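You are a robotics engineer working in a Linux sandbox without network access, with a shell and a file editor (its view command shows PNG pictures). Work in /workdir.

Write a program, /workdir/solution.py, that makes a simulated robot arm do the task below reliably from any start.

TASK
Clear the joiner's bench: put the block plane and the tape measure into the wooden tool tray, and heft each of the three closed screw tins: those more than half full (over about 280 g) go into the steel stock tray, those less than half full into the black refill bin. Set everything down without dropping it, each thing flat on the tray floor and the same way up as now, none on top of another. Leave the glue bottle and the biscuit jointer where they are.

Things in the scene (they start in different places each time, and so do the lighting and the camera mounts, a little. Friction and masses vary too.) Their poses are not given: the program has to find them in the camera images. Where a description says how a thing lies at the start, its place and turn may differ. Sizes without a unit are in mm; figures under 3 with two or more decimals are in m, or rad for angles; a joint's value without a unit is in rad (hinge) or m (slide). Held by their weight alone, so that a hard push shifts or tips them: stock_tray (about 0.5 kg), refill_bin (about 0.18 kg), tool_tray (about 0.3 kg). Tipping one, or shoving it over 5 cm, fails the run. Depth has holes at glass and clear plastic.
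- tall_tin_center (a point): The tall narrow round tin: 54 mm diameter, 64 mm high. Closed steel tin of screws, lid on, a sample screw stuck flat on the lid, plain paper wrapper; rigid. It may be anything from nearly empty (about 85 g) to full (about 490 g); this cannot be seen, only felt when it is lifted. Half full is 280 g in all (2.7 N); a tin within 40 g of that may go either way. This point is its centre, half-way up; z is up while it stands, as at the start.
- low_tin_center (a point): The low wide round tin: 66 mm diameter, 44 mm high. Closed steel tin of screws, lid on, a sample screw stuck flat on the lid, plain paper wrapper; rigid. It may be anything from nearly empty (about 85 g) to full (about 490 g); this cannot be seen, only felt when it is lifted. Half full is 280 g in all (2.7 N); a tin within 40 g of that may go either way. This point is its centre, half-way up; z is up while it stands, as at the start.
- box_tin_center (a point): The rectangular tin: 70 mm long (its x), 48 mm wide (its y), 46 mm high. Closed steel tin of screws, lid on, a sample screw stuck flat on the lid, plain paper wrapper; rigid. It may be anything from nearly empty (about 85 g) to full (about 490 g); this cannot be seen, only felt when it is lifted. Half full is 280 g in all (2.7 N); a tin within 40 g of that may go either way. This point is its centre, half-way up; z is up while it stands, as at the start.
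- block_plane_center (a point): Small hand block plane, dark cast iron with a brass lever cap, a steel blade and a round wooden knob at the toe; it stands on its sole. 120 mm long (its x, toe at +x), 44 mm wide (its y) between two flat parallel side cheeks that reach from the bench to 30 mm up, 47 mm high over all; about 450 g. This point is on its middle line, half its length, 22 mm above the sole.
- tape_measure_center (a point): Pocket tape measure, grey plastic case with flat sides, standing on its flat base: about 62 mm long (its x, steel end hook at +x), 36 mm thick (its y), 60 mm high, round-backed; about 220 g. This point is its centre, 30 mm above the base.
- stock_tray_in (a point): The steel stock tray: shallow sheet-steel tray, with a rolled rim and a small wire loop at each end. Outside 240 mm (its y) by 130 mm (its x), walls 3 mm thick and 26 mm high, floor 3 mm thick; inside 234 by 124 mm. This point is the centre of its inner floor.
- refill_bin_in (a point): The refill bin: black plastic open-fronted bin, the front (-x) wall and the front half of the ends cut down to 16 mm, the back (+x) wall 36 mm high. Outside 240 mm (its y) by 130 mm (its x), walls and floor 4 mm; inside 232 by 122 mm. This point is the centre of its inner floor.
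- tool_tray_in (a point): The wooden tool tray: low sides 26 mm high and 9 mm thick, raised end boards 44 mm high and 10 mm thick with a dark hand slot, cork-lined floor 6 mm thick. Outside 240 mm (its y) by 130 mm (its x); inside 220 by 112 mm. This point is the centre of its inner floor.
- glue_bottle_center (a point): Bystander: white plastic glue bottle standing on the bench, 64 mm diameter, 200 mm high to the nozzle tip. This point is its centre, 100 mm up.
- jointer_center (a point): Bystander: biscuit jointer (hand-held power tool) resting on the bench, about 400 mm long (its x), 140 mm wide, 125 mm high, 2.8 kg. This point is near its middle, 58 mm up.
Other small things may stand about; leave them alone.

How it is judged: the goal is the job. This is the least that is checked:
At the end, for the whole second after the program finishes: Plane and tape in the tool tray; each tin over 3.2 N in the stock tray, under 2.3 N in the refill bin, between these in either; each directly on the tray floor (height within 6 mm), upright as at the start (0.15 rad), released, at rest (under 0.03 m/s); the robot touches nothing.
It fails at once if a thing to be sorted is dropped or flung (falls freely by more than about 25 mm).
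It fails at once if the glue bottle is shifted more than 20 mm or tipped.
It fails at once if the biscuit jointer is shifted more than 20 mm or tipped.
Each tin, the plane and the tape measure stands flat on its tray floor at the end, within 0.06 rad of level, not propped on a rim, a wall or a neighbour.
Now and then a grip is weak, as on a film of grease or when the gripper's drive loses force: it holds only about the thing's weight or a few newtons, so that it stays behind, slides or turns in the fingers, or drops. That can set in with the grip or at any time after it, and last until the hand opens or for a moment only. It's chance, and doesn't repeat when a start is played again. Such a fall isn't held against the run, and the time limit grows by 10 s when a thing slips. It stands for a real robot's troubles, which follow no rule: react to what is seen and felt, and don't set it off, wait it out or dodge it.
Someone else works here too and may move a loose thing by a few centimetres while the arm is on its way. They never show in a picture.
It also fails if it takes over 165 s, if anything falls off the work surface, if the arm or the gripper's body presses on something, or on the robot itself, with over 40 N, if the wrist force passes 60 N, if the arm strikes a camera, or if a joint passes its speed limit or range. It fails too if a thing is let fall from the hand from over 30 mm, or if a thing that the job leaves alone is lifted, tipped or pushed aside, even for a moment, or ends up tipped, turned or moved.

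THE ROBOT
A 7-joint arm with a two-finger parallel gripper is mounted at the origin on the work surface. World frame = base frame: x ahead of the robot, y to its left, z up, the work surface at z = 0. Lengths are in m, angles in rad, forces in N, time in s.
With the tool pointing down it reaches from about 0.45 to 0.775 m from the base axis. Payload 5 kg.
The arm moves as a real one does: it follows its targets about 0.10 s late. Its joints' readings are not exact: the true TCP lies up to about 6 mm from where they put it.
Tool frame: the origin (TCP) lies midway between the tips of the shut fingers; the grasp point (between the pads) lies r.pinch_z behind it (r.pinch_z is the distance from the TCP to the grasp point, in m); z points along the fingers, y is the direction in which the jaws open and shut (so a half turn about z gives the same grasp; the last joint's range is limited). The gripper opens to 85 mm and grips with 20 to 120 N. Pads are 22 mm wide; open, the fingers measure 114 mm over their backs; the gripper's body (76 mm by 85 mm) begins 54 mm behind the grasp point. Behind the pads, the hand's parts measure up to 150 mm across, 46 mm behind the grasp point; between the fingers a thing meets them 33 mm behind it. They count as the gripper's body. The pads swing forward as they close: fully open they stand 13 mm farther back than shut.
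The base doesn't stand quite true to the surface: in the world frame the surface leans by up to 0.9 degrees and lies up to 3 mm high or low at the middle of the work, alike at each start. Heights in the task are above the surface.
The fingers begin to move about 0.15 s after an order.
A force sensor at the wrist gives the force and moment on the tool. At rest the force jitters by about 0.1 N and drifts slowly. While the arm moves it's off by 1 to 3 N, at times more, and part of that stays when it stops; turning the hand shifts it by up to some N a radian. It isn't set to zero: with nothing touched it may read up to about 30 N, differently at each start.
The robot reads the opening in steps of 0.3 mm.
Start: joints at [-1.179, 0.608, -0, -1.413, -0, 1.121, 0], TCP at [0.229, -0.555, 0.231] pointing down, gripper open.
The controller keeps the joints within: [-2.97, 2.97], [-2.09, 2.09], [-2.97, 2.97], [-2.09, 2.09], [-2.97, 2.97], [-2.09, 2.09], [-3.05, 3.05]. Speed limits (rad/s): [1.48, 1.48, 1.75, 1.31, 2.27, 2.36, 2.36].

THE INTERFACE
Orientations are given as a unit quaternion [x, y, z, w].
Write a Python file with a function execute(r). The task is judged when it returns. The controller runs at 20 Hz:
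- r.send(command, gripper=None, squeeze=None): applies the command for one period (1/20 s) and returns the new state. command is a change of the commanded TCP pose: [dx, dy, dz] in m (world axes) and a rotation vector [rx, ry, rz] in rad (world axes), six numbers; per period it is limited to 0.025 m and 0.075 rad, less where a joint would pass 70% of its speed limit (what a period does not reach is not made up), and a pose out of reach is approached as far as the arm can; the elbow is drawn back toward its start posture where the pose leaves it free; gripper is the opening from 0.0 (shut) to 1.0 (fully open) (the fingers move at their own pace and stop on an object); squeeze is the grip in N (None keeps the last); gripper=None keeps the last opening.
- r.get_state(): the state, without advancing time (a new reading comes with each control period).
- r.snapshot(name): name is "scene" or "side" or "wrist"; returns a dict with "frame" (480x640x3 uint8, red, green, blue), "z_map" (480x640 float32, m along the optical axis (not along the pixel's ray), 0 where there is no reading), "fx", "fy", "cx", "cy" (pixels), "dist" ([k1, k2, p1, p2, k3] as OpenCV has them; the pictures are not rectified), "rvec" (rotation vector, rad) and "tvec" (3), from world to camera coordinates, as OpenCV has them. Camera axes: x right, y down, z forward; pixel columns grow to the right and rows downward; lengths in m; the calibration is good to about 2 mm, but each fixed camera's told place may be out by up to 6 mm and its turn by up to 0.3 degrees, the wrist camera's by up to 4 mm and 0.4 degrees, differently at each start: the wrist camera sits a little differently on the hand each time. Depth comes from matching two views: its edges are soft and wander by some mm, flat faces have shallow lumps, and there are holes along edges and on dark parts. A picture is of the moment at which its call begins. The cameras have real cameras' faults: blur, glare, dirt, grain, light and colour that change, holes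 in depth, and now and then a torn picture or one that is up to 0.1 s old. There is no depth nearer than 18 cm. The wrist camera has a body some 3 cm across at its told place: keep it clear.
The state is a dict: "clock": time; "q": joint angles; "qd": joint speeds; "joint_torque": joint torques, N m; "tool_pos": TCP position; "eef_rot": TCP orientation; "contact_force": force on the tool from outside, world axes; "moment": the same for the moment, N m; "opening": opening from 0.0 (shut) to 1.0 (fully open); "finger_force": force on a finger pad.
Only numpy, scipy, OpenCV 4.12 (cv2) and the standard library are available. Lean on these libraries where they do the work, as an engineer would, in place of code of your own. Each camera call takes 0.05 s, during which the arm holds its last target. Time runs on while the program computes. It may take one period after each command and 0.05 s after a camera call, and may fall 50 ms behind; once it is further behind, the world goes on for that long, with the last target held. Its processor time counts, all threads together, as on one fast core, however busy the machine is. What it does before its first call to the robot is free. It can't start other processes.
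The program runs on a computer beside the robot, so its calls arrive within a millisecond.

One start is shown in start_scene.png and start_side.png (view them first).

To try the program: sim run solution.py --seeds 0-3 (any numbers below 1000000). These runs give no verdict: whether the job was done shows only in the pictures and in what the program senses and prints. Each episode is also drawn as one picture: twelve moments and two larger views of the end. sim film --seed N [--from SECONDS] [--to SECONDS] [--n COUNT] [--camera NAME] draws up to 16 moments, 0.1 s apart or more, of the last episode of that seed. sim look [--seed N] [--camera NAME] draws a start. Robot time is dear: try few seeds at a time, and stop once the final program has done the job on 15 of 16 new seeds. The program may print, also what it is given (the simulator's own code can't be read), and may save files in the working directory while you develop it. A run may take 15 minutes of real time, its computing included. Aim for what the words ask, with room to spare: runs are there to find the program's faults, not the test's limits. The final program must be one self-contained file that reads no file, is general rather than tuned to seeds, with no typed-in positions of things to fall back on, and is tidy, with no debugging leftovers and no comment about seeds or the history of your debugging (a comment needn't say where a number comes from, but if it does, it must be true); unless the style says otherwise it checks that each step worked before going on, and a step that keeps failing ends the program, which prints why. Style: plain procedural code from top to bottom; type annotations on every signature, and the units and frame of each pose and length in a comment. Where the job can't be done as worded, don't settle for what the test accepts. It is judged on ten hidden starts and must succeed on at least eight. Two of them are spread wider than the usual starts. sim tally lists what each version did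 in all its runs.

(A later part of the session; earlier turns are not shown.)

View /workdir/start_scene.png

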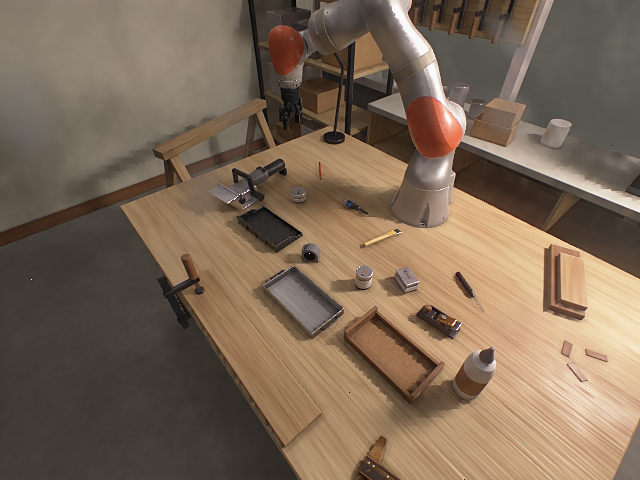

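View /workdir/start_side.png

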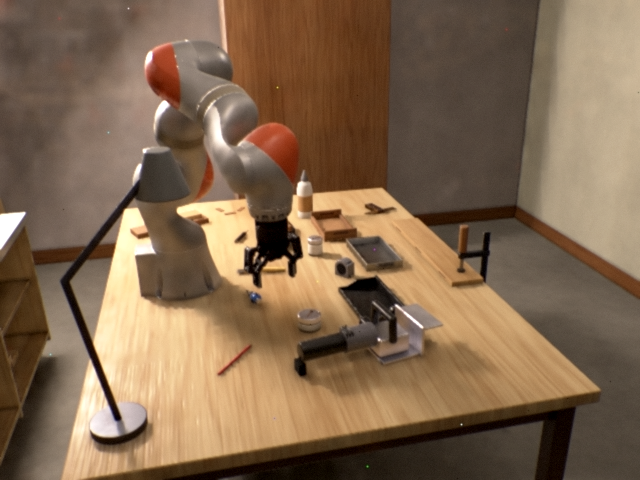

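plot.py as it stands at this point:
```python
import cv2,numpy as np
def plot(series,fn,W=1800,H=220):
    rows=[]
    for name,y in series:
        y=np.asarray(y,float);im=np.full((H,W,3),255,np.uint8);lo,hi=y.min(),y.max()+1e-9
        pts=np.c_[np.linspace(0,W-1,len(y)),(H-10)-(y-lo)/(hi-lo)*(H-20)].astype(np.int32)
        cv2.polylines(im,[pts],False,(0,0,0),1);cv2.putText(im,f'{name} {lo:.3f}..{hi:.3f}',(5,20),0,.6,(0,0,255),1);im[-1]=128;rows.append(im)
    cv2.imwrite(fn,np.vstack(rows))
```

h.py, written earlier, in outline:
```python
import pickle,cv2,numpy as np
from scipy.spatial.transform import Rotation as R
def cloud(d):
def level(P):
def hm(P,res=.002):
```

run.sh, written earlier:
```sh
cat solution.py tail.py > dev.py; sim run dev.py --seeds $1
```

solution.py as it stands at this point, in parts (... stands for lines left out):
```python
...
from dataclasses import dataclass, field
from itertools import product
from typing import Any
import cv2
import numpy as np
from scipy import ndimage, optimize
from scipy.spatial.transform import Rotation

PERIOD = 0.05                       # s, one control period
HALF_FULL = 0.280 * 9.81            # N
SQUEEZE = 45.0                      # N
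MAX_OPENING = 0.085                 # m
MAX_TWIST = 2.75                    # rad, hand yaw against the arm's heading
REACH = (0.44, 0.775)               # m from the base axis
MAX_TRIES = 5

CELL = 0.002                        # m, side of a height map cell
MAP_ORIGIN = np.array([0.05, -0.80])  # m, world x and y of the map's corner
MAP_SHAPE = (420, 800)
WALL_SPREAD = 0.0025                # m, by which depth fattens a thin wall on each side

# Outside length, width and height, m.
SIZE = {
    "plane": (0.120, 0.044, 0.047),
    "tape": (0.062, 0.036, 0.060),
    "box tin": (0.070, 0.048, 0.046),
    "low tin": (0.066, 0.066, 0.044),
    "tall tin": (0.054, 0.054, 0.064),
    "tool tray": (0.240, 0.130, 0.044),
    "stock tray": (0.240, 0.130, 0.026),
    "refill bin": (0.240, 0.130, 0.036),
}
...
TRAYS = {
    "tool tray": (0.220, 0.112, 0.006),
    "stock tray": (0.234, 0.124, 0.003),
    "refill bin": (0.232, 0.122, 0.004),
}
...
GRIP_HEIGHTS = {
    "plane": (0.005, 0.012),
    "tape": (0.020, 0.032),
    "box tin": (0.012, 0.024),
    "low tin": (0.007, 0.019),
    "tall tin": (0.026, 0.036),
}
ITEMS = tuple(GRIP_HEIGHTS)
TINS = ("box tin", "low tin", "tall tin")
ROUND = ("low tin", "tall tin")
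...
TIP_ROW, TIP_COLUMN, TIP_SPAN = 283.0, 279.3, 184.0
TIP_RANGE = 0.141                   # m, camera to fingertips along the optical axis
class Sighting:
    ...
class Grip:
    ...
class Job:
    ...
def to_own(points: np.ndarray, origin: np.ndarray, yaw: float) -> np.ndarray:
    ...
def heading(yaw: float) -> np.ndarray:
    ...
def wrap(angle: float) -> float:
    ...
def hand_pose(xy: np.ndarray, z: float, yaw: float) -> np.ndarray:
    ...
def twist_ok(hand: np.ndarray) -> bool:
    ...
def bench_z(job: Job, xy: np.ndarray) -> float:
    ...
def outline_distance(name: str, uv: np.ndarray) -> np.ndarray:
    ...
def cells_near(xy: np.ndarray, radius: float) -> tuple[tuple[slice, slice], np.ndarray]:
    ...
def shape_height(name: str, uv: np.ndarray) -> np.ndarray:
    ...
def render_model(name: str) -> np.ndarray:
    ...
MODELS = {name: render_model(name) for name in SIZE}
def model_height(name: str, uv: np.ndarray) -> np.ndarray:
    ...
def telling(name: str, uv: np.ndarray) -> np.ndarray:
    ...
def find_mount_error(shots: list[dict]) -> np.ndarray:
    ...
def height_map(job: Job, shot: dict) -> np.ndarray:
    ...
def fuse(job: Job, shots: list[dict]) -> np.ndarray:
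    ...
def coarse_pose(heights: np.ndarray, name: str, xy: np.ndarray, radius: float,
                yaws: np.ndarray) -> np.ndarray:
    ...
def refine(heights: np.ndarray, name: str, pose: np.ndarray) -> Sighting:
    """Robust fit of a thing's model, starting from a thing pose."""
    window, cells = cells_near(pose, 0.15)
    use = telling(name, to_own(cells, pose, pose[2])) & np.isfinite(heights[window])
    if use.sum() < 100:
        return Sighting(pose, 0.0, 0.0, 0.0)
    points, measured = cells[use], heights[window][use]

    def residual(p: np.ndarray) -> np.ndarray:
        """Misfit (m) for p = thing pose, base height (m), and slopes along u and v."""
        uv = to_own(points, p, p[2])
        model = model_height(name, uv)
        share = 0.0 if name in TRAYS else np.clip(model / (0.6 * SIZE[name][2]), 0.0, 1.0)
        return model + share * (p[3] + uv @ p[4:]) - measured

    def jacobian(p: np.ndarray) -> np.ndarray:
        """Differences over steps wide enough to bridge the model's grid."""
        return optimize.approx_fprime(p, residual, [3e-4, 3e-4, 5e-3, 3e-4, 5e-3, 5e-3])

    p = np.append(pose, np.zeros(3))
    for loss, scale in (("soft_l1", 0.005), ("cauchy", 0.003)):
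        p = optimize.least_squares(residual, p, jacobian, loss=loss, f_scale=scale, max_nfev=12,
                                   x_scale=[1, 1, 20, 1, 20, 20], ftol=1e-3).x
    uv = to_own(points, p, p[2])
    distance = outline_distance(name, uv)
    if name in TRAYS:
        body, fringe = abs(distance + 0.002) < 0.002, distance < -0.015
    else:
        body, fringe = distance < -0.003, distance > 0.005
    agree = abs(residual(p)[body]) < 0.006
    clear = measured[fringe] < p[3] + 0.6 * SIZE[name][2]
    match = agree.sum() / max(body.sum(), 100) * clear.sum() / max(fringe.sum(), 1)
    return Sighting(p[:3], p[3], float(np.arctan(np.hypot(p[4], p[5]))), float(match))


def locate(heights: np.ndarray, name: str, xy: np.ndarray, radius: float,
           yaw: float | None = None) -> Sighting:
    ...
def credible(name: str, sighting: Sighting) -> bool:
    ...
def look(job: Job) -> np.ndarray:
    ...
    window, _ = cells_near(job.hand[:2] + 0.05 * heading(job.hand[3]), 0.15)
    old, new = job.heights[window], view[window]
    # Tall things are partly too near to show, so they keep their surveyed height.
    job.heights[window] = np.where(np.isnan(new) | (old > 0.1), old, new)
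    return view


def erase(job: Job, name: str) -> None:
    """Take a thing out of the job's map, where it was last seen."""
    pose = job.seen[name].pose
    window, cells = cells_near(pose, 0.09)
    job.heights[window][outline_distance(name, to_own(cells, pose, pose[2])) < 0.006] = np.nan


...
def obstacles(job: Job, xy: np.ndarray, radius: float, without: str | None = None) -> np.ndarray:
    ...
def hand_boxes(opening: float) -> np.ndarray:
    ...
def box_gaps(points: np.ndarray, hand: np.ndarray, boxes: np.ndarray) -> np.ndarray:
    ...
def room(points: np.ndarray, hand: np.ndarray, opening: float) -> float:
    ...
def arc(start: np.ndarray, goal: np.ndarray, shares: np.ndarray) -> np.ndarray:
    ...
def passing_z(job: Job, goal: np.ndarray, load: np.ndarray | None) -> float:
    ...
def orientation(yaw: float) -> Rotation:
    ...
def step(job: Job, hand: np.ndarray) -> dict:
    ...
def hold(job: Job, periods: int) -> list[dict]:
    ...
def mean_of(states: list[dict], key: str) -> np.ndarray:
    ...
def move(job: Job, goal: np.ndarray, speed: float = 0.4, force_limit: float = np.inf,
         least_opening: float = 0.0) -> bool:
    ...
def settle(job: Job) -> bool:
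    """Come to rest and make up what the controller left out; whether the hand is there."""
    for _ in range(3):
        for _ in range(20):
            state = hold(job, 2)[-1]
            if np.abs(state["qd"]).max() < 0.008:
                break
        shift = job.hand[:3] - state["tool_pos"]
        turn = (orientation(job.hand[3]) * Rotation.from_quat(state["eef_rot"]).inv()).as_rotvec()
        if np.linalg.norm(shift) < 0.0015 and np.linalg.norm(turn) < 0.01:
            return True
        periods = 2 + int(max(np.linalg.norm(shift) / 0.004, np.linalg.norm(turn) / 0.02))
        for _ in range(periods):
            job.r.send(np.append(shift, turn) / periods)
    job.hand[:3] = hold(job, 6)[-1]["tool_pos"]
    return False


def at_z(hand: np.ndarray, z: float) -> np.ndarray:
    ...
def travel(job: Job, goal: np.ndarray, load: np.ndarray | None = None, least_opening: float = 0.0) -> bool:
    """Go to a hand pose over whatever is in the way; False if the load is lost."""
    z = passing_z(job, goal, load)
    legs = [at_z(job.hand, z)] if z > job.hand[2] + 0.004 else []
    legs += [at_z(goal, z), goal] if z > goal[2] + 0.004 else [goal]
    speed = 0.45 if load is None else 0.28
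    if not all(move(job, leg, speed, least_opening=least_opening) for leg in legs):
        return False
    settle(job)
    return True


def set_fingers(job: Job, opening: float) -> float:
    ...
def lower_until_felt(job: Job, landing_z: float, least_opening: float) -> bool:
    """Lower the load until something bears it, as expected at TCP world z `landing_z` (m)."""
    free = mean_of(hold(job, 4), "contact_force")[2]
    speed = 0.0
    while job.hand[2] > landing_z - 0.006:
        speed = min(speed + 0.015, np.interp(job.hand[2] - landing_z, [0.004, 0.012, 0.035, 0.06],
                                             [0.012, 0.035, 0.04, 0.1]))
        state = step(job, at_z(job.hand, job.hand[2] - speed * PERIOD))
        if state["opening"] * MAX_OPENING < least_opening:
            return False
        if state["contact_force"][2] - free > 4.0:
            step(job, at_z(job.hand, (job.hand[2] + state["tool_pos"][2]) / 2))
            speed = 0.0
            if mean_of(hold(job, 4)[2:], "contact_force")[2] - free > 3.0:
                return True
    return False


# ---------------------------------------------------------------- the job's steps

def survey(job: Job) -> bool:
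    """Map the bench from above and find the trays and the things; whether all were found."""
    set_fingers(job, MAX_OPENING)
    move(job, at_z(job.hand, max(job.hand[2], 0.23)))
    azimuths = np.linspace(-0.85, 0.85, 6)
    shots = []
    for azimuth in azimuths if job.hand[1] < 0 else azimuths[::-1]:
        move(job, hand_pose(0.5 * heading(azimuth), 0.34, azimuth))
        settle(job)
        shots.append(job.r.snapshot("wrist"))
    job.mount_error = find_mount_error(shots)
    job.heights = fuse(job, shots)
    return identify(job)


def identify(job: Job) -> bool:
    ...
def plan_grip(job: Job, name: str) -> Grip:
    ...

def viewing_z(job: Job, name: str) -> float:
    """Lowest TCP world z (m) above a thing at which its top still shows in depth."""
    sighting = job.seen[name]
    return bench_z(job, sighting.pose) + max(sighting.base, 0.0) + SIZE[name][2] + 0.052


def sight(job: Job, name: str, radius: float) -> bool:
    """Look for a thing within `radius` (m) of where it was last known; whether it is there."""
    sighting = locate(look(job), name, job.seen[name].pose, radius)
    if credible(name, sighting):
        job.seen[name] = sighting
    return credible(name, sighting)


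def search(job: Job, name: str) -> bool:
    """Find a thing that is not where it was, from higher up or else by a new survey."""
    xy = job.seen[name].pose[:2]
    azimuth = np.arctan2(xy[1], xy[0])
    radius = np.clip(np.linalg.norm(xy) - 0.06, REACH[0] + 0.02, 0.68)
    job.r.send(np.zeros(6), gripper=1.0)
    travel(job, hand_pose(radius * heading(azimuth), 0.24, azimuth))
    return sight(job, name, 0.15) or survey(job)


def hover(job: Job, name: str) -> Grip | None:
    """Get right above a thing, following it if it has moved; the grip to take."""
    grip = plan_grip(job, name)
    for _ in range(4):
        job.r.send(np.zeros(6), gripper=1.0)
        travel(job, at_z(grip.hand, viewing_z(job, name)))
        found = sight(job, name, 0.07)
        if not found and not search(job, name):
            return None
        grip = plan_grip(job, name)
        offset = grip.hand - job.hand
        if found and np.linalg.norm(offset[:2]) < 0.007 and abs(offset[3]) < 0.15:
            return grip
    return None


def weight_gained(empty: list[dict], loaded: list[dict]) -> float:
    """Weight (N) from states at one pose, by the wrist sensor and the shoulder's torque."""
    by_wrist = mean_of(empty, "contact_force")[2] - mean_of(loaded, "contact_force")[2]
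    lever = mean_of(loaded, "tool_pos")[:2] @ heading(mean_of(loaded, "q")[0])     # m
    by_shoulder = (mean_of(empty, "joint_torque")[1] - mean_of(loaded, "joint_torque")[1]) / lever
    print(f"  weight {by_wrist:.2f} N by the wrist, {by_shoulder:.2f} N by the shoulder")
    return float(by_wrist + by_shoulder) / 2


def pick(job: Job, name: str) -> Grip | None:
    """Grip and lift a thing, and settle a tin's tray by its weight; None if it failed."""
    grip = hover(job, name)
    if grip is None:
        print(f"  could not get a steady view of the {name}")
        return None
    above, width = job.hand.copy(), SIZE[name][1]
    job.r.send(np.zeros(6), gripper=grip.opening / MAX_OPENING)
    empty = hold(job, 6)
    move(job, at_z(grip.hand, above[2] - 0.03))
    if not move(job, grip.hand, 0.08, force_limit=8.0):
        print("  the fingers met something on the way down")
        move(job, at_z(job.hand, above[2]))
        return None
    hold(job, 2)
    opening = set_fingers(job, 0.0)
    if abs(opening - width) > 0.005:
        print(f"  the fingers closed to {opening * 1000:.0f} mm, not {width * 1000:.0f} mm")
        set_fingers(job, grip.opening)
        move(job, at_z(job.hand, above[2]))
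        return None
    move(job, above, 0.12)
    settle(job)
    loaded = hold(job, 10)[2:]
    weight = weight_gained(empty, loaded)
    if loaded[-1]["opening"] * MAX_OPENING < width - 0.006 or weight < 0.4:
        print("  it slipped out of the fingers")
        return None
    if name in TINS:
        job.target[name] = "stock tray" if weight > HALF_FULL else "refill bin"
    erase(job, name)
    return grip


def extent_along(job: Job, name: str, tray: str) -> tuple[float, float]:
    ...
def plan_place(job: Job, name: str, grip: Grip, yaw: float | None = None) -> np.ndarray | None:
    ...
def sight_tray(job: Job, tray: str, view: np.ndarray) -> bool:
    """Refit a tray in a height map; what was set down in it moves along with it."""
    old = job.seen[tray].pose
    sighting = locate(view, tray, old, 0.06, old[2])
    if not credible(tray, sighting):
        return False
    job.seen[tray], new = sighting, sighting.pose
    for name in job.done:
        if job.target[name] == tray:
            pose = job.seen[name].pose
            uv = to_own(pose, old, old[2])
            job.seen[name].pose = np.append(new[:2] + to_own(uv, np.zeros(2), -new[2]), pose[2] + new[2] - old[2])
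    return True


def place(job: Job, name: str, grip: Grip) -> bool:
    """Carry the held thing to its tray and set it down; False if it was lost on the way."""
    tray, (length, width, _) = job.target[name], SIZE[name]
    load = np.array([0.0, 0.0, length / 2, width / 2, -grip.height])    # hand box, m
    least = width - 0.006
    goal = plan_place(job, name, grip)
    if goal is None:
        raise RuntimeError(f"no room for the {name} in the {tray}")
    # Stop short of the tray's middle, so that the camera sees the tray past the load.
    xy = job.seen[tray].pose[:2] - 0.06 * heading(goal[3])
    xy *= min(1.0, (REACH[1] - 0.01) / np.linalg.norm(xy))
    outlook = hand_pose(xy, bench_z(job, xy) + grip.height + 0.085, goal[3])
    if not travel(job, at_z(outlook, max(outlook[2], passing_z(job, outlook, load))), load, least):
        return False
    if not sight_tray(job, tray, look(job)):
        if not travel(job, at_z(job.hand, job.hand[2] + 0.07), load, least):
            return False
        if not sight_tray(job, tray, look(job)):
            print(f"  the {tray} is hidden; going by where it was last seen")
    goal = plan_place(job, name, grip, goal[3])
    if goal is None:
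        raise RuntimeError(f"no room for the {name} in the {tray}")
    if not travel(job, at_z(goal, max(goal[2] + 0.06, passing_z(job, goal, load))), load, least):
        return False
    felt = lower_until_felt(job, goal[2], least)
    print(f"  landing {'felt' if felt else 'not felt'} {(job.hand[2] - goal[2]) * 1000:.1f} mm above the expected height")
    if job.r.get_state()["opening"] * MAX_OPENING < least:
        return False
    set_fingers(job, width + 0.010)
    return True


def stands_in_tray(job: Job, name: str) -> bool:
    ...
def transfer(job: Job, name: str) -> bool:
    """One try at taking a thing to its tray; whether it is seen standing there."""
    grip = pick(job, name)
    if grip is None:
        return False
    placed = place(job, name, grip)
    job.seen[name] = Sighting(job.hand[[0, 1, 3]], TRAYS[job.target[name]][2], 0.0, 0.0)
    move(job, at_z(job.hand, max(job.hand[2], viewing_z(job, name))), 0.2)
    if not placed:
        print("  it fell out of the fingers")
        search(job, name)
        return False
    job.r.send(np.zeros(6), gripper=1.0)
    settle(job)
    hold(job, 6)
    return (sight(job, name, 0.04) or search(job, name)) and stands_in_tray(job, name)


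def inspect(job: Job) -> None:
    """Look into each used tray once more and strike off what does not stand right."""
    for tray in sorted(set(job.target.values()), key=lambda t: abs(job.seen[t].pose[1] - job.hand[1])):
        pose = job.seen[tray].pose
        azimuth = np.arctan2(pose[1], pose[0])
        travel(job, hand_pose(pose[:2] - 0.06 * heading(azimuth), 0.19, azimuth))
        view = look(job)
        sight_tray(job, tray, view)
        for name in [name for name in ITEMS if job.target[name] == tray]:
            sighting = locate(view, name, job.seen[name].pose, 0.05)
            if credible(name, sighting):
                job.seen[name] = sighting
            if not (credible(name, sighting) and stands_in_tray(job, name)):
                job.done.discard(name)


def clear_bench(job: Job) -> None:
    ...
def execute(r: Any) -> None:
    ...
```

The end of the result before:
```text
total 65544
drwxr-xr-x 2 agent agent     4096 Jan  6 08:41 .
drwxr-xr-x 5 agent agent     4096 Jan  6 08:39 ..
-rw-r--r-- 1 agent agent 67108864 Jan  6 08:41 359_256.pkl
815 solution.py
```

```bash
cd /workdir; cat > salv.py <<'E'
import pickle
u=pickle._Unpickler(open('logs/359_256.pkl','rb'))
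try:u.load()
except Exception as e:print(repr(e))
L=[v for v in u.memo.values() if isinstance(v,list) and len(v)>5]
print([(len(v),type(v[0])) for v in L])
st=[x for s in u.metastack+[u.stack] for x in s]
states=[v for v in L if isinstance(v[0],dict)][0]
shots=[v for v in u.memo.values() if isinstance(v,tuple) and len(v)==2 and isinstance(v[1],dict) and 'z_map' in v[1]]
print(len(states),len(shots),[round(s[0],1) for s in shots])
pickle.dump(dict(states=states,shots=shots),open('logs/s1.pkl','wb'))
E
python3 salv.py; cat > p.py <<'E'
import pickle,sys,numpy as np
from plot import *
L=pickle.load(open(sys.argv[1],'rb'));S=L['states']
if len(sys.argv)>2:S=[s for s in S if float(sys.argv[2])<s['clock']<float(sys.argv[3])]
g=lambda k:np.array([s[k] for s in S])
plot([('t',g('clock')),('z',g('tool_pos')[:,2]),('fz',g('contact_force')[:,2]),('fxy',np.linalg.norm(g('contact_force')[:,:2]-g('contact_force')[0,:2],axis=1)),('open',g('opening')*85),('ff',g('finger_force')),('q3',g('q')[:,2])],'m1.png',H=170)
E
python3 p.py logs/s1.pkl; python3 - <<'E'
import pickle,numpy as np
S=pickle.load(open('logs/s1.pkl','rb'))['states']
f=np.array([s['contact_force'][2] for s in S]);i=f.argmax()
for s in S[i-8:i+22]:print(round(s['clock'],2),round(s['tool_pos'][2]*1000,2),s['contact_force'].round(1),round(s['opening']*85,1))
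E
```

View /workdir/m1.png

```text
EOFError()
[(2292, <class 'dict'>), (26, <class 'tuple'>)]
2292 26 [3.5, 6.5, 9.6, 12.6, 15.6, 18.6, 24.3, 33.4, 40.0, 41.4, 42.8, 49.2, 54.5, 56.1, 63.9, 68.9, 72.3, 77.7, 88.5, 94.2, 96.2, 105.0, 110.1, 115.1, 119.0, 122.6]
52.21 23.88 [-3.1  0.7 -7.3] 63.9
52.26 23.13 [-3.2  0.8 -7.2] 63.9
52.31 22.43 [-3.1  0.8 -7. ] 63.9
52.36 21.8 [-2.7  1.  -7.1] 63.9
52.41 21.21 [-3.   1.  -7.1] 63.9
52.46 20.62 [-3.3  0.9 -7. ] 63.9
52.51 20.0 [-4.   1.7 -4.1] 63.9
52.56 19.61 [-11.    1.8  21.5] 63.9
52.61 19.42 [-16.1   1.2  37.4] 63.9
52.66 19.45 [-14.5   1.4  30. ] 63.9
52.71 19.48 [-14.    1.6  26.8] 63.9
52.76 19.52 [-13.8   1.7  26.1] 63.9
52.81 19.52 [-13.7   1.6  26.1] 63.9
52.86 19.53 [-13.7   1.6  26. ] 63.9
52.91 19.53 [-13.7   1.6  26.1] 63.9
52.96 19.51 [-13.7   1.6  26. ] 63.9
53.01 19.21 [-3.8  1.  -3. ] 69.7
53.06 19.09 [-3.1  0.9 -2.8] 75.5
53.11 19.04 [-3.   1.  -2.8] 76.1
53.16 19.01 [-3.1  1.  -2.7] 76.1
53.21 18.99 [-3.   1.  -2.9] 76.1
53.26 18.99 [-3.   1.  -2.8] 76.1
53.31 19.05 [-3.   1.  -3.2] 76.1
53.36 19.63 [-3.1  0.7 -4.3] 76.1
53.41 21.6 [-3.3  0.5 -4.2] 76.1
53.46 25.37 [-3.5  1.4 -4.1] 76.1
53.51 30.86 [-3.2  1.8 -4.6] 76.1
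53.56 37.69 [-2.5  1.5 -4.3] 76.1
53.61 45.58 [-2.7  0.5 -3.5] 76.1
53.66 54.04 [-2.4  0.8 -3.5] 76.1
```

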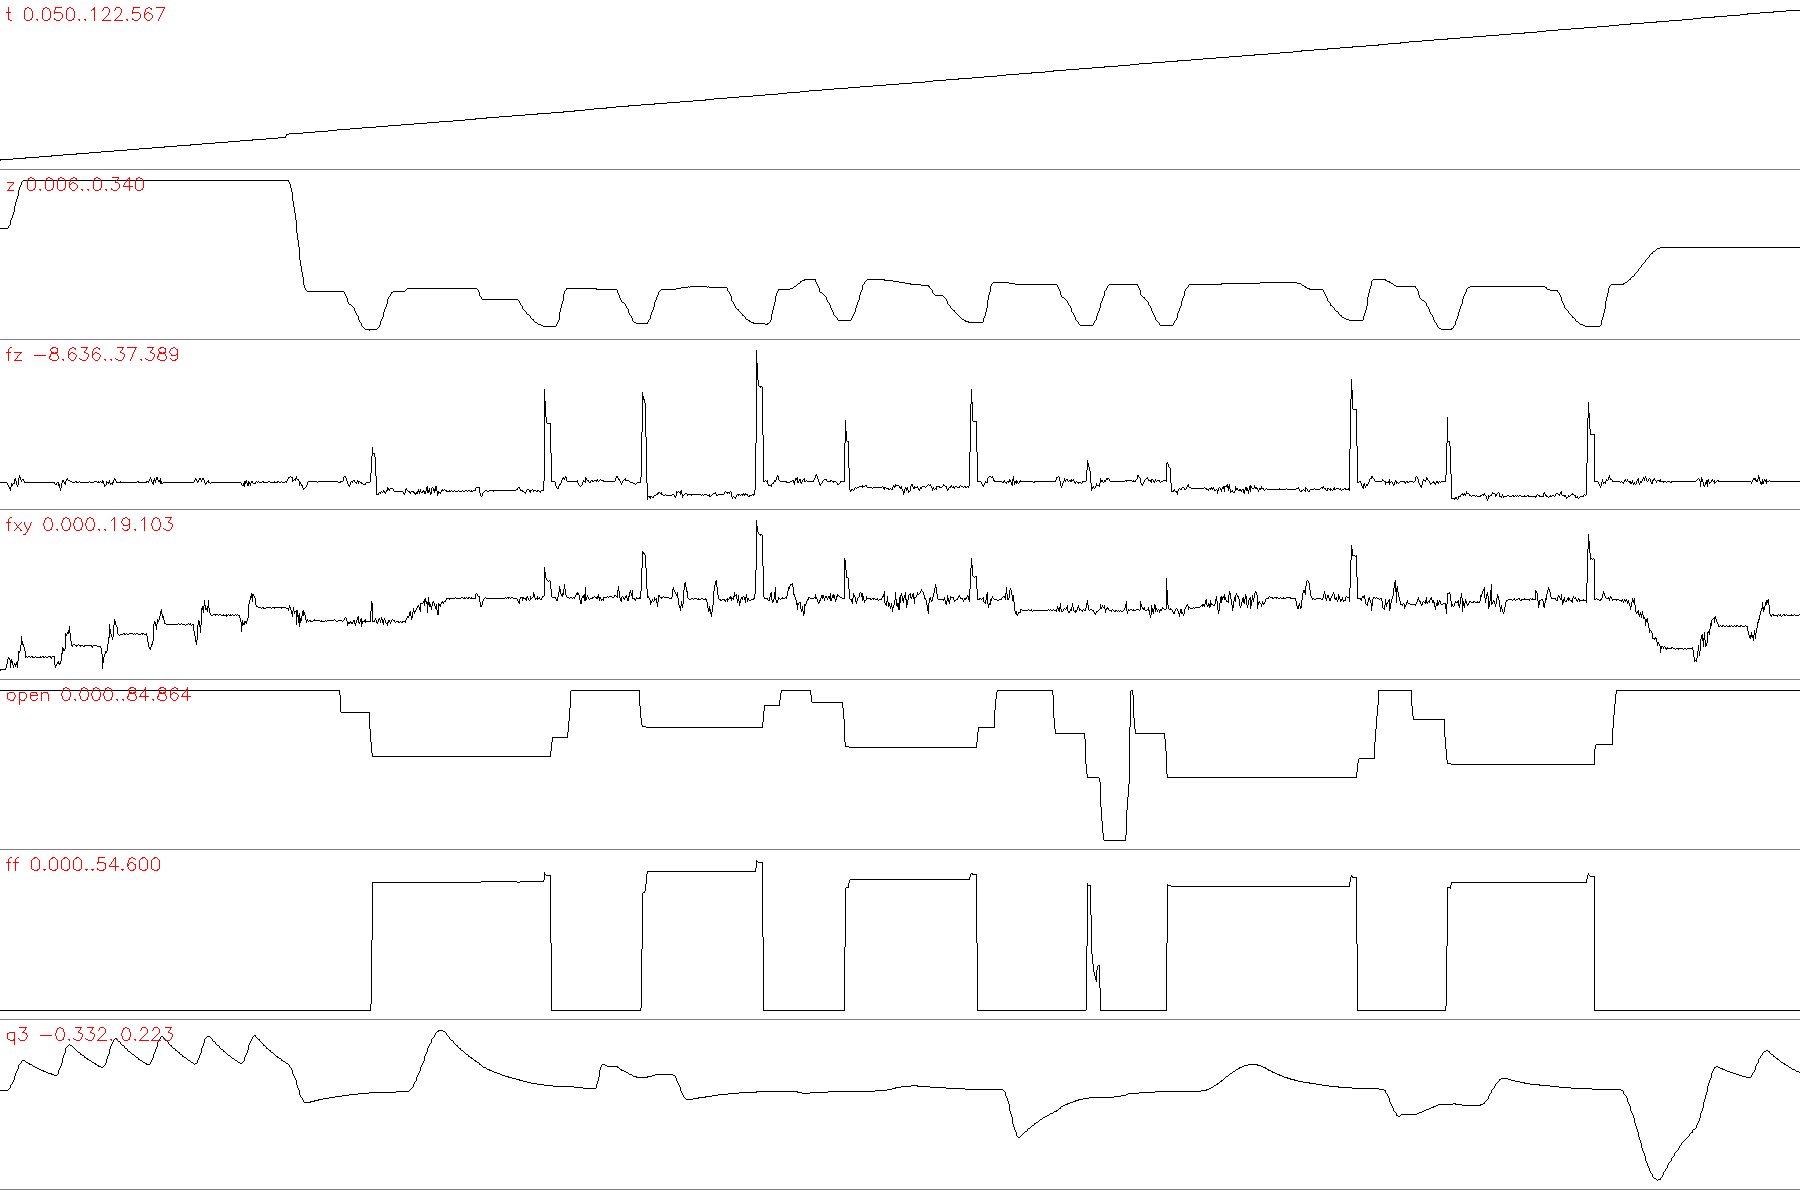

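```bash
cd /workdir; cat > q.py <<'E'
import pickle
from solution import *
from h import col
L=pickle.load(open('logs/s1.pkl','rb'));sh=L['shots']
job=Job(None,np.zeros(4),find_mount_error([s[1] for s in sh[:6]]),np.zeros(3),None)
job.heights=fuse(job,[s[1] for s in sh[:6]]);identify(job)
A=[];B=[]
for i,n in((7,'stock tray'),(11,'stock tray'),(24,'stock tray'),(14,'refill bin'),(18,'tool tray'),(21,'tool tray'),(22,'tool tray'),(23,'tool tray')):
    H=fuse(job,[sh[i][1]]);p=job.seen[n].pose;s=refine(H,n,p);print(n,((s.pose-p)*1000).round(1),round(s.match,2))
    w,c=cells_near(p,.16);im=cv2.resize(col(np.nan_to_num(H[w],nan=-1)),(480,480),interpolation=0);c=cv2.resize(c,(480,480))
    im[abs(outline_distance(n,to_own(c,p,p[2])))<.0004]=255;A.append(im)
cv2.imwrite('m.png',np.vstack([np.hstack(A[:4]),np.hstack(A[4:])]))
for s in L['states']:
    if 13.6<s['clock']<15.6 and round(s['clock']*20)%4==0:print(s['q'].round(3),s['joint_torque'][[1,3]].round(2),s['tool_pos'].round(4))
E
python3 q.py
```

View /workdir/m.png

```text
stock tray [ 0.5  0.7 -2.8] 0.92
stock tray [ 0.7  0.1 -3.3] 0.91
stock tray [-0.5 -0.8 -0.2] 0.85
refill bin [ 0.9 -1.4  0.9] 0.91
tool tray [-0.3  3.4  4. ] 0.99
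tool tray [-0.2  4.   6. ] 0.99
tool tray [-0.2  1.2  5.3] 0.99
tool tray [-2.1  0.2  1.4] 0.98
[ 0.362  0.292  0.185 -1.596 -0.056  1.259  0.047] [-41.46  25.39] [0.4364 0.244  0.34  ]
[ 0.372  0.292  0.173 -1.596 -0.052  1.259  0.044] [-41.46  25.41] [0.4364 0.2441 0.34  ]
[ 0.381  0.291  0.161 -1.596 -0.049  1.259  0.041] [-41.48  25.47] [0.4363 0.2441 0.34  ]
[ 0.39   0.291  0.15  -1.596 -0.045  1.258  0.038] [-41.56  25.5 ] [0.4364 0.2441 0.34  ]
[ 0.398  0.291  0.14  -1.596 -0.042  1.258  0.035] [-41.57  25.47] [0.4364 0.2441 0.3401]
[ 0.406  0.29   0.131 -1.596 -0.039  1.258  0.033] [-41.51  25.48] [0.4364 0.2441 0.34  ]
[ 0.413  0.29   0.122 -1.596 -0.037  1.258  0.031] [-41.5  25.4] [0.4364 0.2441 0.34  ]
[ 0.419  0.29   0.114 -1.596 -0.034  1.258  0.029] [-41.55  25.49] [0.4364 0.2441 0.34  ]
[ 0.425  0.29   0.106 -1.596 -0.032  1.258  0.027] [-41.61  25.38] [0.4364 0.2441 0.34  ]
```

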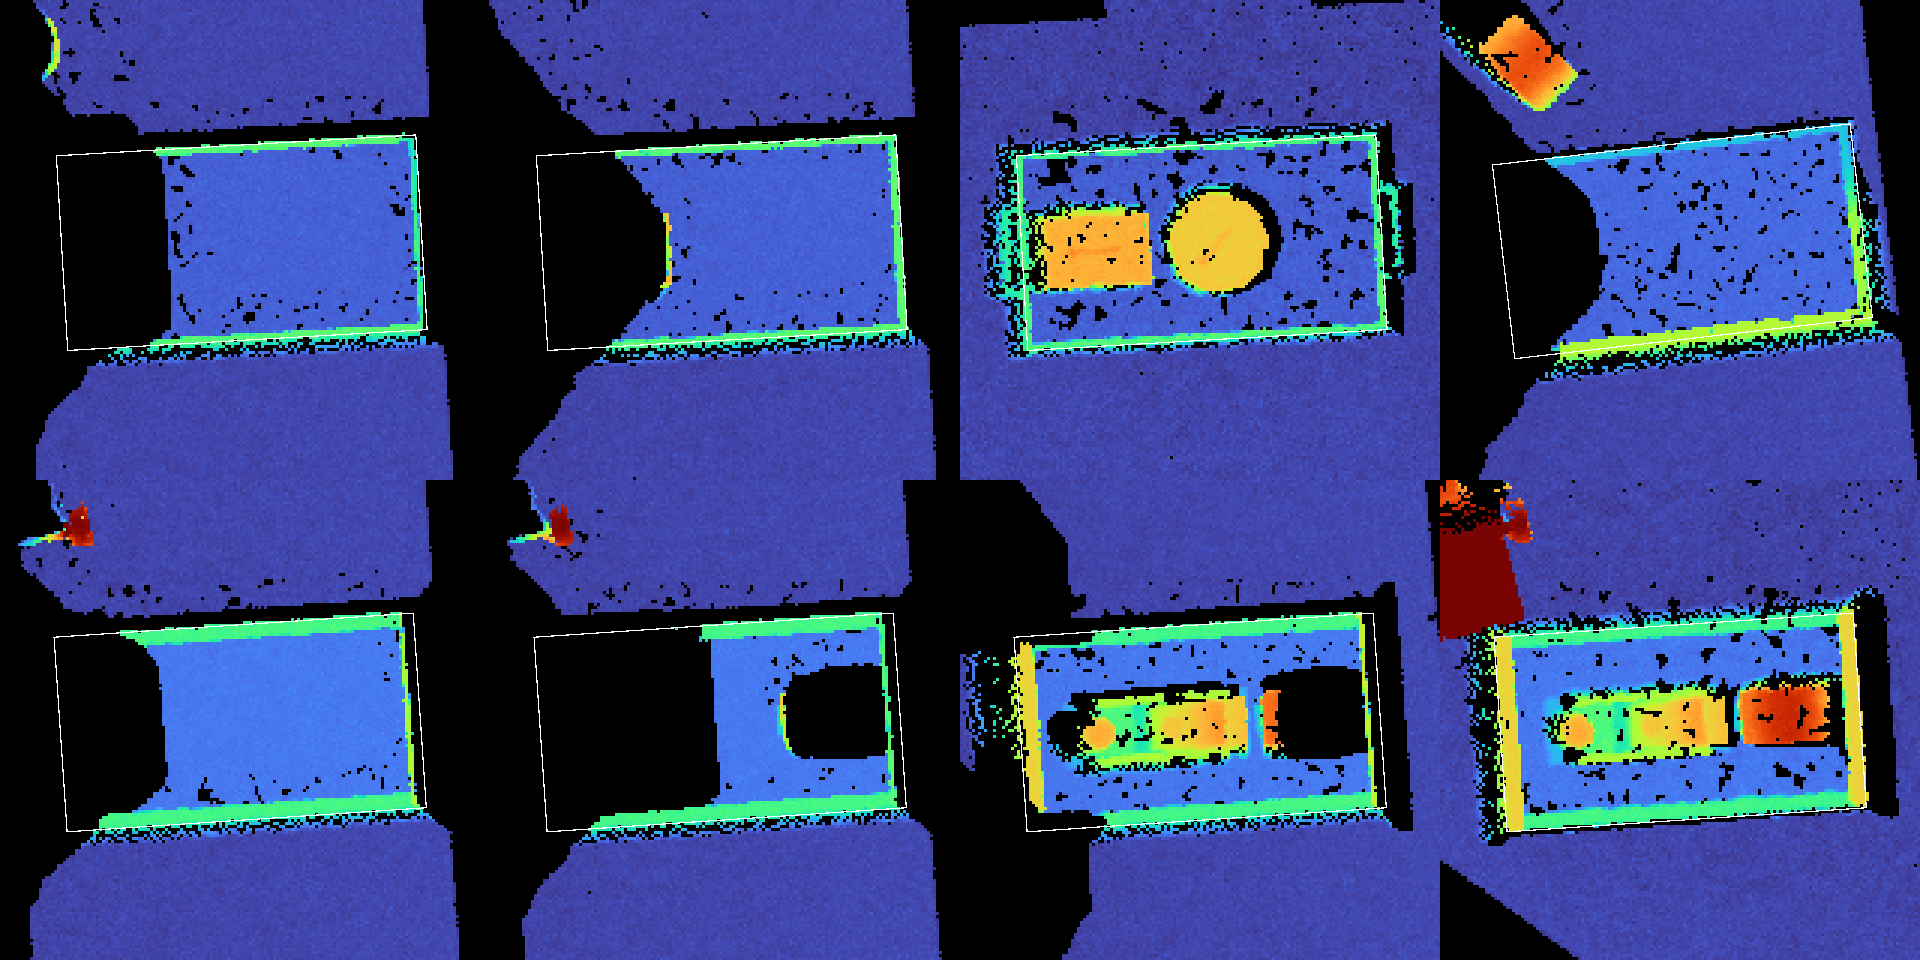

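```bash
cd /workdir; cat > ed.py <<'E'
s=open('solution.py').read()
def rep(a,b):
    global s
    assert s.count(a)==1,(s.count(a),a)
    s=s.replace(a,b)
def between(a,b,new):
    global s
    i=s.index(a);j=s.index(b,i);s=s[:i]+new+s[j:]
def save(): open('solution.py','w').write(s)
E
python3 - <<'E'
from ed import *
rep("SQUEEZE = 45.0                      # N\n","SQUEEZE = 40.0                      # N\nLANDING_SQUEEZE = 20.0              # N, so that the load gives way if it lands early\n")
rep("WALL_SPREAD = 0.0025 ","WALL_SPREAD = 0.002  ")
rep('''    match = agree.sum() / max(body.sum(), 100) * clear.sum() / max(fringe.sum(), 1)
''','''    enough = 200 if name in TRAYS else 0.35 * SIZE[name][0] * SIZE[name][1] / CELL ** 2     # cells
    match = agree.sum() / max(body.sum(), enough) * clear.sum() / max(fringe.sum(), 1)
''')
between("def erase(","# ------",'''def erase(heights: np.ndarray, name: str, pose: np.ndarray) -> None:
    """Mark a thing's place (thing pose) as unseen in a height map."""
    window, cells = cells_near(pose, 0.09)
    heights[window][outline_distance(name, to_own(cells, pose, pose[2])) < 0.005] = np.nan


def find_again(job: Job, view: np.ndarray, name: str, radius: float) -> bool:
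    """Refit a thing within `radius` (m) of where it was last known; whether it is there."""
    view, pose = view.copy(), job.seen[name].pose
    for other in ITEMS:
        if other != name:
            erase(view, other, job.seen[other].pose)
    sighting = refine(view, name, pose)
    if sighting.match < 0.8 or np.linalg.norm(sighting.pose[:2] - pose[:2]) > 0.005:
        moved = locate(view, name, pose, radius, pose[2] if name in TRAYS else None)
        sighting = max(sighting, moved, key=lambda fit: fit.match)
    if credible(name, sighting):
        job.seen[name] = sighting
    return credible(name, sighting)


''')
rep("    erase(job, name)\n","    erase(job.heights, name, job.seen[name].pose)\n")
between("def sight(job","def search(","")
rep("return sight(job, name, 0.15) or","return find_again(job, look(job), name, 0.15) or")
rep("found = sight(job, name, 0.07)","found = find_again(job, look(job), name, 0.07)")
rep("(sight(job, name, 0.04) or","(find_again(job, look(job), name, 0.04) or")
rep('''    sighting = locate(view, tray, old, 0.06, old[2])
    if not credible(tray, sighting):
        return False
    job.seen[tray], new = sighting, sighting.pose
''','''    if not find_again(job, view, tray, 0.06):
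        return False
    new = job.seen[tray].pose
''')
rep('''            sighting = locate(view, name, job.seen[name].pose, 0.05)
            if credible(name, sighting):
                job.seen[name] = sighting
            if not (credible(name, sighting) and stands_in_tray(job, name)):
''','''            if not (find_again(job, view, name, 0.05) and stands_in_tray(job, name)):
''')
rep('''        for _ in range(20):
            state = hold(job, 2)[-1]
            if np.abs(state["qd"]).max() < 0.008:
                break
''','''        for _ in range(10):
            before, state = hold(job, 2)
            if (np.linalg.norm(state["tool_pos"] - before["tool_pos"]) < 0.0001
                    and abs(state["eef_rot"] @ before["eef_rot"]) > np.cos(0.0005)):
                break
''')
between('''    free = mean_of(hold(job, 4)''','''

# ---------------------------------------------------------------- the job''','''    job.r.send(np.zeros(6), squeeze=LANDING_SQUEEZE)
    free = mean_of(hold(job, 3), "contact_force")[2]
    speed = 0.0
    while job.hand[2] > landing_z - 0.005:
        speed = min(speed + 0.01, np.interp(job.hand[2] - landing_z, [0.002, 0.006, 0.03, 0.05],
                                            [0.006, 0.022, 0.025, 0.1]))
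        state = step(job, at_z(job.hand, job.hand[2] - speed * PERIOD))
        if state["opening"] * MAX_OPENING < least_opening:
            return False
        if state["contact_force"][2] - free > 3.0:
            states = [step(job, at_z(job.hand, state["tool_pos"][2])), *hold(job, 2)]
            if max(state["contact_force"][2] for state in states) - free > 6.0:
                return True
            speed = 0.0
    return False
''')
rep('''    print(f"  weight {by_wrist:.2f} N by the wrist, {by_shoulder:.2f} N by the shoulder")
    return float(by_wrist + by_shoulder) / 2
''','''    print(f"  weight {by_wrist:.2f} N by the wrist, {by_shoulder:.2f} N by the shoulder")
    # The elbow drifts in its own time, and the arm's own moment changes with it.
    elbow_still = abs(mean_of(loaded, "q")[2] - mean_of(empty, "q")[2]) < 0.05
    return float((by_wrist + by_shoulder) / 2 if elbow_still else by_wrist)
''')
rep("pose[:2] - 0.06 * heading(goal[3])","pose[:2] - 0.05 * heading(goal[3])")
rep("bench_z(job, xy) + grip.height + 0.085, goal[3])","bench_z(job, xy) + 0.13, goal[3])")
rep('''        settle(job)
        shots.append''','''        settle(job)
        hold(job, 1)
        shots.append''')
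save()
E
cat > tail.py <<'E'

import pickle, os, zlib
_execute, _fa = execute, find_again
LOG = dict(states=[], shots=[], fits=[])
class _R:
    def __init__(s, r): s.r = r
    def get_state(s): return s.r.get_state()
    def send(s, *a, **k):
        st = s.r.send(*a, **k); LOG['states'].append(st); return st
    def snapshot(s, n):
        d = s.r.snapshot(n); t = s.r.get_state()['clock']
        if not LOG['shots'] or t - LOG['shots'][-1][0] > .3: LOG['shots'].append((t, d))
        return d
def find_again(job, view, name, radius):
    p = job.seen[name].pose.copy(); ok = _fa(job, view, name, radius); s = job.seen[name]
    t = LOG['states'][-1]['clock']; LOG['fits'].append((t, name, ok, s.pose.copy(), s.base, s.tilt, s.match))
    if not ok: print(f"      [{t:.1f}] {name} NOT FOUND")
    elif s.match < .8 or np.linalg.norm(s.pose[:2]-p[:2]) > .004:
        print(f"      [{t:.1f}] {name} shift {np.round((s.pose[:2]-p[:2])*1000,1)} base {s.base*1000:.1f} tilt {s.tilt:.2f} match {s.match:.2f}")
    return ok
def execute(r):
    try: _execute(_R(r))
    finally:
        f = LOG['fits'][0]; fn = f"logs/{int(abs(f[3][0])*1000)}_{int(abs(f[3][1])*1000)}.pkl"; print('end', r.get_state()['clock'], fn)
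        for t, d in LOG['shots']:
            d['z_map'] = d['z_map'].astype(np.float16); d['frame'] = d['frame'][::2, ::2].copy()
        pickle.dump(LOG, open(fn, 'wb'))
E
rm logs/359*; cat > hack.py <<'E'
_l = lower_until_felt
def lower_until_felt(job, z, least): return _l(job, z - 0.015, least)
E
cat solution.py tail.py hack.py > dev2.py; time (sim run dev2.py --seeds 2; sh run.sh 3-5)
```

```text
seed 2: ran (90.29 s, 5.09 s of it while the program computed)
  peaks (forces smoothed over 0.04 s; joint_speed as a share of its limit): {'wrist_N': 58.89, 'joint_speed': 0.67}; upsets: ['tall_tin was moved 19 mm at 19.5 s']
  printed:
    11.6 s: low tin
      weight 3.80 N by the wrist, 3.63 N by the shoulder
          [21.6] stock tray shift [0.7 5. ] base 0.0 tilt 0.00 match 0.83
      landing felt 13.5 mm above the expected height
      low tin in the stock tray at 72, -3 mm, -0.7 mm off the floor, tilt 0.003 rad
    26.5 s: tall tin
          [27.7] tall tin shift [15.2 -6.8] base -0.7 tilt 0.03 match 1.00
          [28.6] tall tin shift [ 4.1 -1.1] base -0.5 tilt 0.01 match 0.98
      weight 2.90 N by the wrist, 2.62 N by the shoulder
      landing felt -0.0 mm above the expected height
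      tall tin in the stock tray at -78, -2 mm, -0.5 mm off the floor, tilt 0.001 rad
    41.3 s: tape
      weight 2.05 N by the wrist, 2.21 N by the shoulder
      landing felt -0.0 mm above the expected height
      tape in the tool tray at -66, -2 mm, 0.5 mm off the floor, tilt 0.017 rad
    55.3 s: box tin
      weight 2.05 N by the wrist, 2.21 N by the shoulder
      landing felt 0.6 mm above the expected height
      box tin in the refill bin at 0, -2 mm, 1.3 mm off the floor, tilt 0.003 rad
    68.0 s: plane
      weight 4.33 N by the wrist, 4.95 N by the shoulder
      landing felt 0.4 mm above the expected height
      plane in the tool tray at 39, -2 mm, 3.1 mm off the floor, tilt 0.059 rad
          [84.0] tool tray shift [-0.3 -4.6] base 0.0 tilt 0.00 match 0.94
      plane in the tool tray at 41, -2 mm, 2.3 mm off the floor, tilt 0.041 rad
      tape in the tool tray at -63, -3 mm, 0.4 mm off the floor, tilt 0.012 rad
      box tin in the refill bin at 1, -3 mm, 1.1 mm off the floor, tilt 0.019 rad
          [88.5] stock tray shift [-3.5  6.2] base 0.0 tilt 0.00 match 0.87
          [88.5] low tin shift [-1.4 -7. ] base 2.2 tilt 0.01 match 0.90
      low tin in the stock tray at 66, -1 mm, -0.8 mm off the floor, tilt 0.006 rad
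          [88.5] tall tin shift [ 0.6 -9.1] base 2.6 tilt 0.01 match 1.00
      tall tin in the stock tray at -87, -1 mm, -0.4 mm off the floor, tilt 0.006 rad
    the bench is clear
    end 88.9083 logs/410_151.pkl
seed 2 drawn, picture: /workdir/pics/film_8_2.png
1 run
seed 3: ran (94.57 s, 5.33 s of it while the program computed)
  peaks (forces smoothed over 0.04 s; joint_speed as a share of its limit): {'wrist_N': 18.59, 'joint_speed': 0.69}; upsets: ['tall_tin was moved 25 mm at 19.2 s']
  printed:
    12.0 s: box tin
      weight 3.98 N by the wrist, 4.01 N by the shoulder
      landing felt 0.7 mm above the expected height
          [26.0] box tin shift [-3.2 -0.3] base 4.2 tilt 0.01 match 0.79
      box tin in the stock tray at 71, 3 mm, 1.2 mm off the floor, tilt 0.012 rad
    26.2 s: tall tin
          [27.6] tall tin shift [-12.2  19.8] base -0.8 tilt 0.04 match 1.00
          [28.6] tall tin shift [-3.2  3.4] base -0.4 tilt 0.01 match 0.99
      weight 3.99 N by the wrist, 4.15 N by the shoulder
      landing felt 0.5 mm above the expected height
      tall tin in the stock tray at -3, 4 mm, -0.4 mm off the floor, tilt 0.008 rad
    40.4 s: tape
      weight 1.99 N by the wrist, 1.69 N by the shoulder
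      landing felt 0.1 mm above the expected height
      tape in the tool tray at 64, 2 mm, 0.4 mm off the floor, tilt 0.018 rad
    53.6 s: low tin
      weight 2.30 N by the wrist, 2.26 N by the shoulder
      landing felt 1.1 mm above the expected height
      low tin in the refill bin at 1, -2 mm, -0.6 mm off the floor, tilt 0.001 rad
    70.6 s: plane
      weight 5.32 N by the wrist, 5.21 N by the shoulder
      landing felt 0.5 mm above the expected height
      plane in the tool tray at -38, -2 mm, 2.5 mm off the floor, tilt 0.034 rad
      plane in the tool tray at -38, -1 mm, 2.6 mm off the floor, tilt 0.049 rad
      tape in the tool tray at 63, 2 mm, 0.2 mm off the floor, tilt 0.016 rad
      box tin in the stock tray at 69, 1 mm, 1.2 mm off the floor, tilt 0.002 rad
          [91.2] tall tin shift [ 2.7 -5.8] base 2.5 tilt 0.01 match 1.00
      tall tin in the stock tray at -8, 1 mm, -0.5 mm off the floor, tilt 0.014 rad
      low tin in the refill bin at 2, -1 mm, -0.8 mm off the floor, tilt 0.007 rad
    the bench is clear
    end 93.1833 logs/335_389.pkl
seed 4: ran (98.77 s, 4.42 s of it while the program computed)
  peaks (forces smoothed over 0.04 s; joint_speed as a share of its limit): {'wrist_N': 18.21, 'joint_speed': 0.69}
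  printed:
    11.3 s: tape
      weight 2.67 N by the wrist, 2.57 N by the shoulder
      landing felt 0.4 mm above the expected height
      tape in the tool tray at 65, 2 mm, 0.4 mm off the floor, tilt 0.015 rad
    25.9 s: low tin
      weight 1.69 N by the wrist, 1.39 N by the shoulder
      landing felt 0.6 mm above the expected height
      low tin in the refill bin at -74, 3 mm, -0.7 mm off the floor, tilt 0.003 rad
    40.5 s: tall tin
          [42.9] tall tin shift [-3.5  3. ] base -0.4 tilt 0.01 match 1.00
      weight 2.17 N by the wrist, 2.31 N by the shoulder
      landing felt 5.3 mm above the expected height
      tall tin in the refill bin at -5, 2 mm, -0.3 mm off the floor, tilt 0.015 rad
    56.9 s: box tin
      weight 0.04 N by the wrist, -0.04 N by the shoulder
      it slipped out of the fingers
    62.9 s: box tin
      weight 1.87 N by the wrist, 1.63 N by the shoulder
      landing felt 0.7 mm above the expected height
      box tin in the refill bin at 67, 2 mm, 1.2 mm off the floor, tilt 0.012 rad
    76.2 s: plane
      weight 5.28 N by the wrist, 5.00 N by the shoulder
      landing felt 1.0 mm above the expected height
      plane in the tool tray at -38, 2 mm, 2.6 mm off the floor, tilt 0.036 rad
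      plane in the tool tray at -40, -0 mm, 2.7 mm off the floor, tilt 0.047 rad
      tape in the tool tray at 62, -1 mm, 0.3 mm off the floor, tilt 0.047 rad
      box tin in the refill bin at 66, -1 mm, 1.2 mm off the floor, tilt 0.008 rad
          [97.1] low tin shift [ 3.4 -3.9] base 3.1 tilt 0.00 match 0.90
      low tin in the refill bin at -78, -1 mm, -0.9 mm off the floor, tilt 0.003 rad
          [97.1] tall tin shift [ 3.3 -2.7] base 3.5 tilt 0.02 match 1.00
      tall tin in the refill bin at -8, -2 mm, -0.5 mm off the floor, tilt 0.016 rad
    the bench is clear
    end 97.3833 logs/395_403.pkl
seed 5: ran (92.05 s, 5.25 s of it while the program computed)
  peaks (forces smoothed over 0.04 s; joint_speed as a share of its limit): {'wrist_N': 21.9, 'joint_speed': 0.7}
  printed:
    12.0 s: tall tin
      weight 2.26 N by the wrist, 1.91 N by the shoulder
      landing felt 0.5 mm above the expected height
      tall tin in the refill bin at -78, -2 mm, -0.5 mm off the floor, tilt 0.009 rad
    26.9 s: tape
      weight 1.92 N by the wrist, 2.00 N by the shoulder
      landing felt 0.2 mm above the expected height
      tape in the tool tray at -66, -2 mm, 0.3 mm off the floor, tilt 0.039 rad
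    40.1 s: plane
      weight 4.44 N by the wrist, 4.40 N by the shoulder
      landing felt 0.3 mm above the expected height
      plane in the tool tray at 38, -2 mm, 2.7 mm off the floor, tilt 0.038 rad
    54.8 s: low tin
      weight 3.98 N by the wrist, 3.78 N by the shoulder
      landing felt 0.6 mm above the expected height
      low tin in the stock tray at -51, -3 mm, -0.8 mm off the floor, tilt 0.006 rad
    70.7 s: box tin
      weight 2.81 N by the wrist, 3.35 N by the shoulder
          [79.8] stock tray shift [-3.3 -4.4] base 0.0 tilt 0.00 match 0.81
      landing felt 0.8 mm above the expected height
      box tin in the stock tray at 48, 2 mm, 1.1 mm off the floor, tilt 0.017 rad
      box tin in the stock tray at 46, 3 mm, 0.9 mm off the floor, tilt 0.023 rad
      low tin in the stock tray at -49, -1 mm, -1.0 mm off the floor, tilt 0.003 rad
      tall tin in the refill bin at -77, -2 mm, -0.5 mm off the floor, tilt 0.006 rad
      plane in the tool tray at 38, -2 mm, 2.7 mm off the floor, tilt 0.057 rad
      tape in the tool tray at -64, -2 mm, 0.1 mm off the floor, tilt 0.024 rad
    the bench is clear
    end 90.675 logs/379_409.pkl
seed 3 drawn, picture: /workdir/pics/film_11_3.png
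seed 4 drawn, picture: /workdir/pics/film_11_4.png
seed 5 drawn, picture: /workdir/pics/film_11_5.png
3 run

real	4m18.879s
user	0m0.068s
sys	0m0.010s
```

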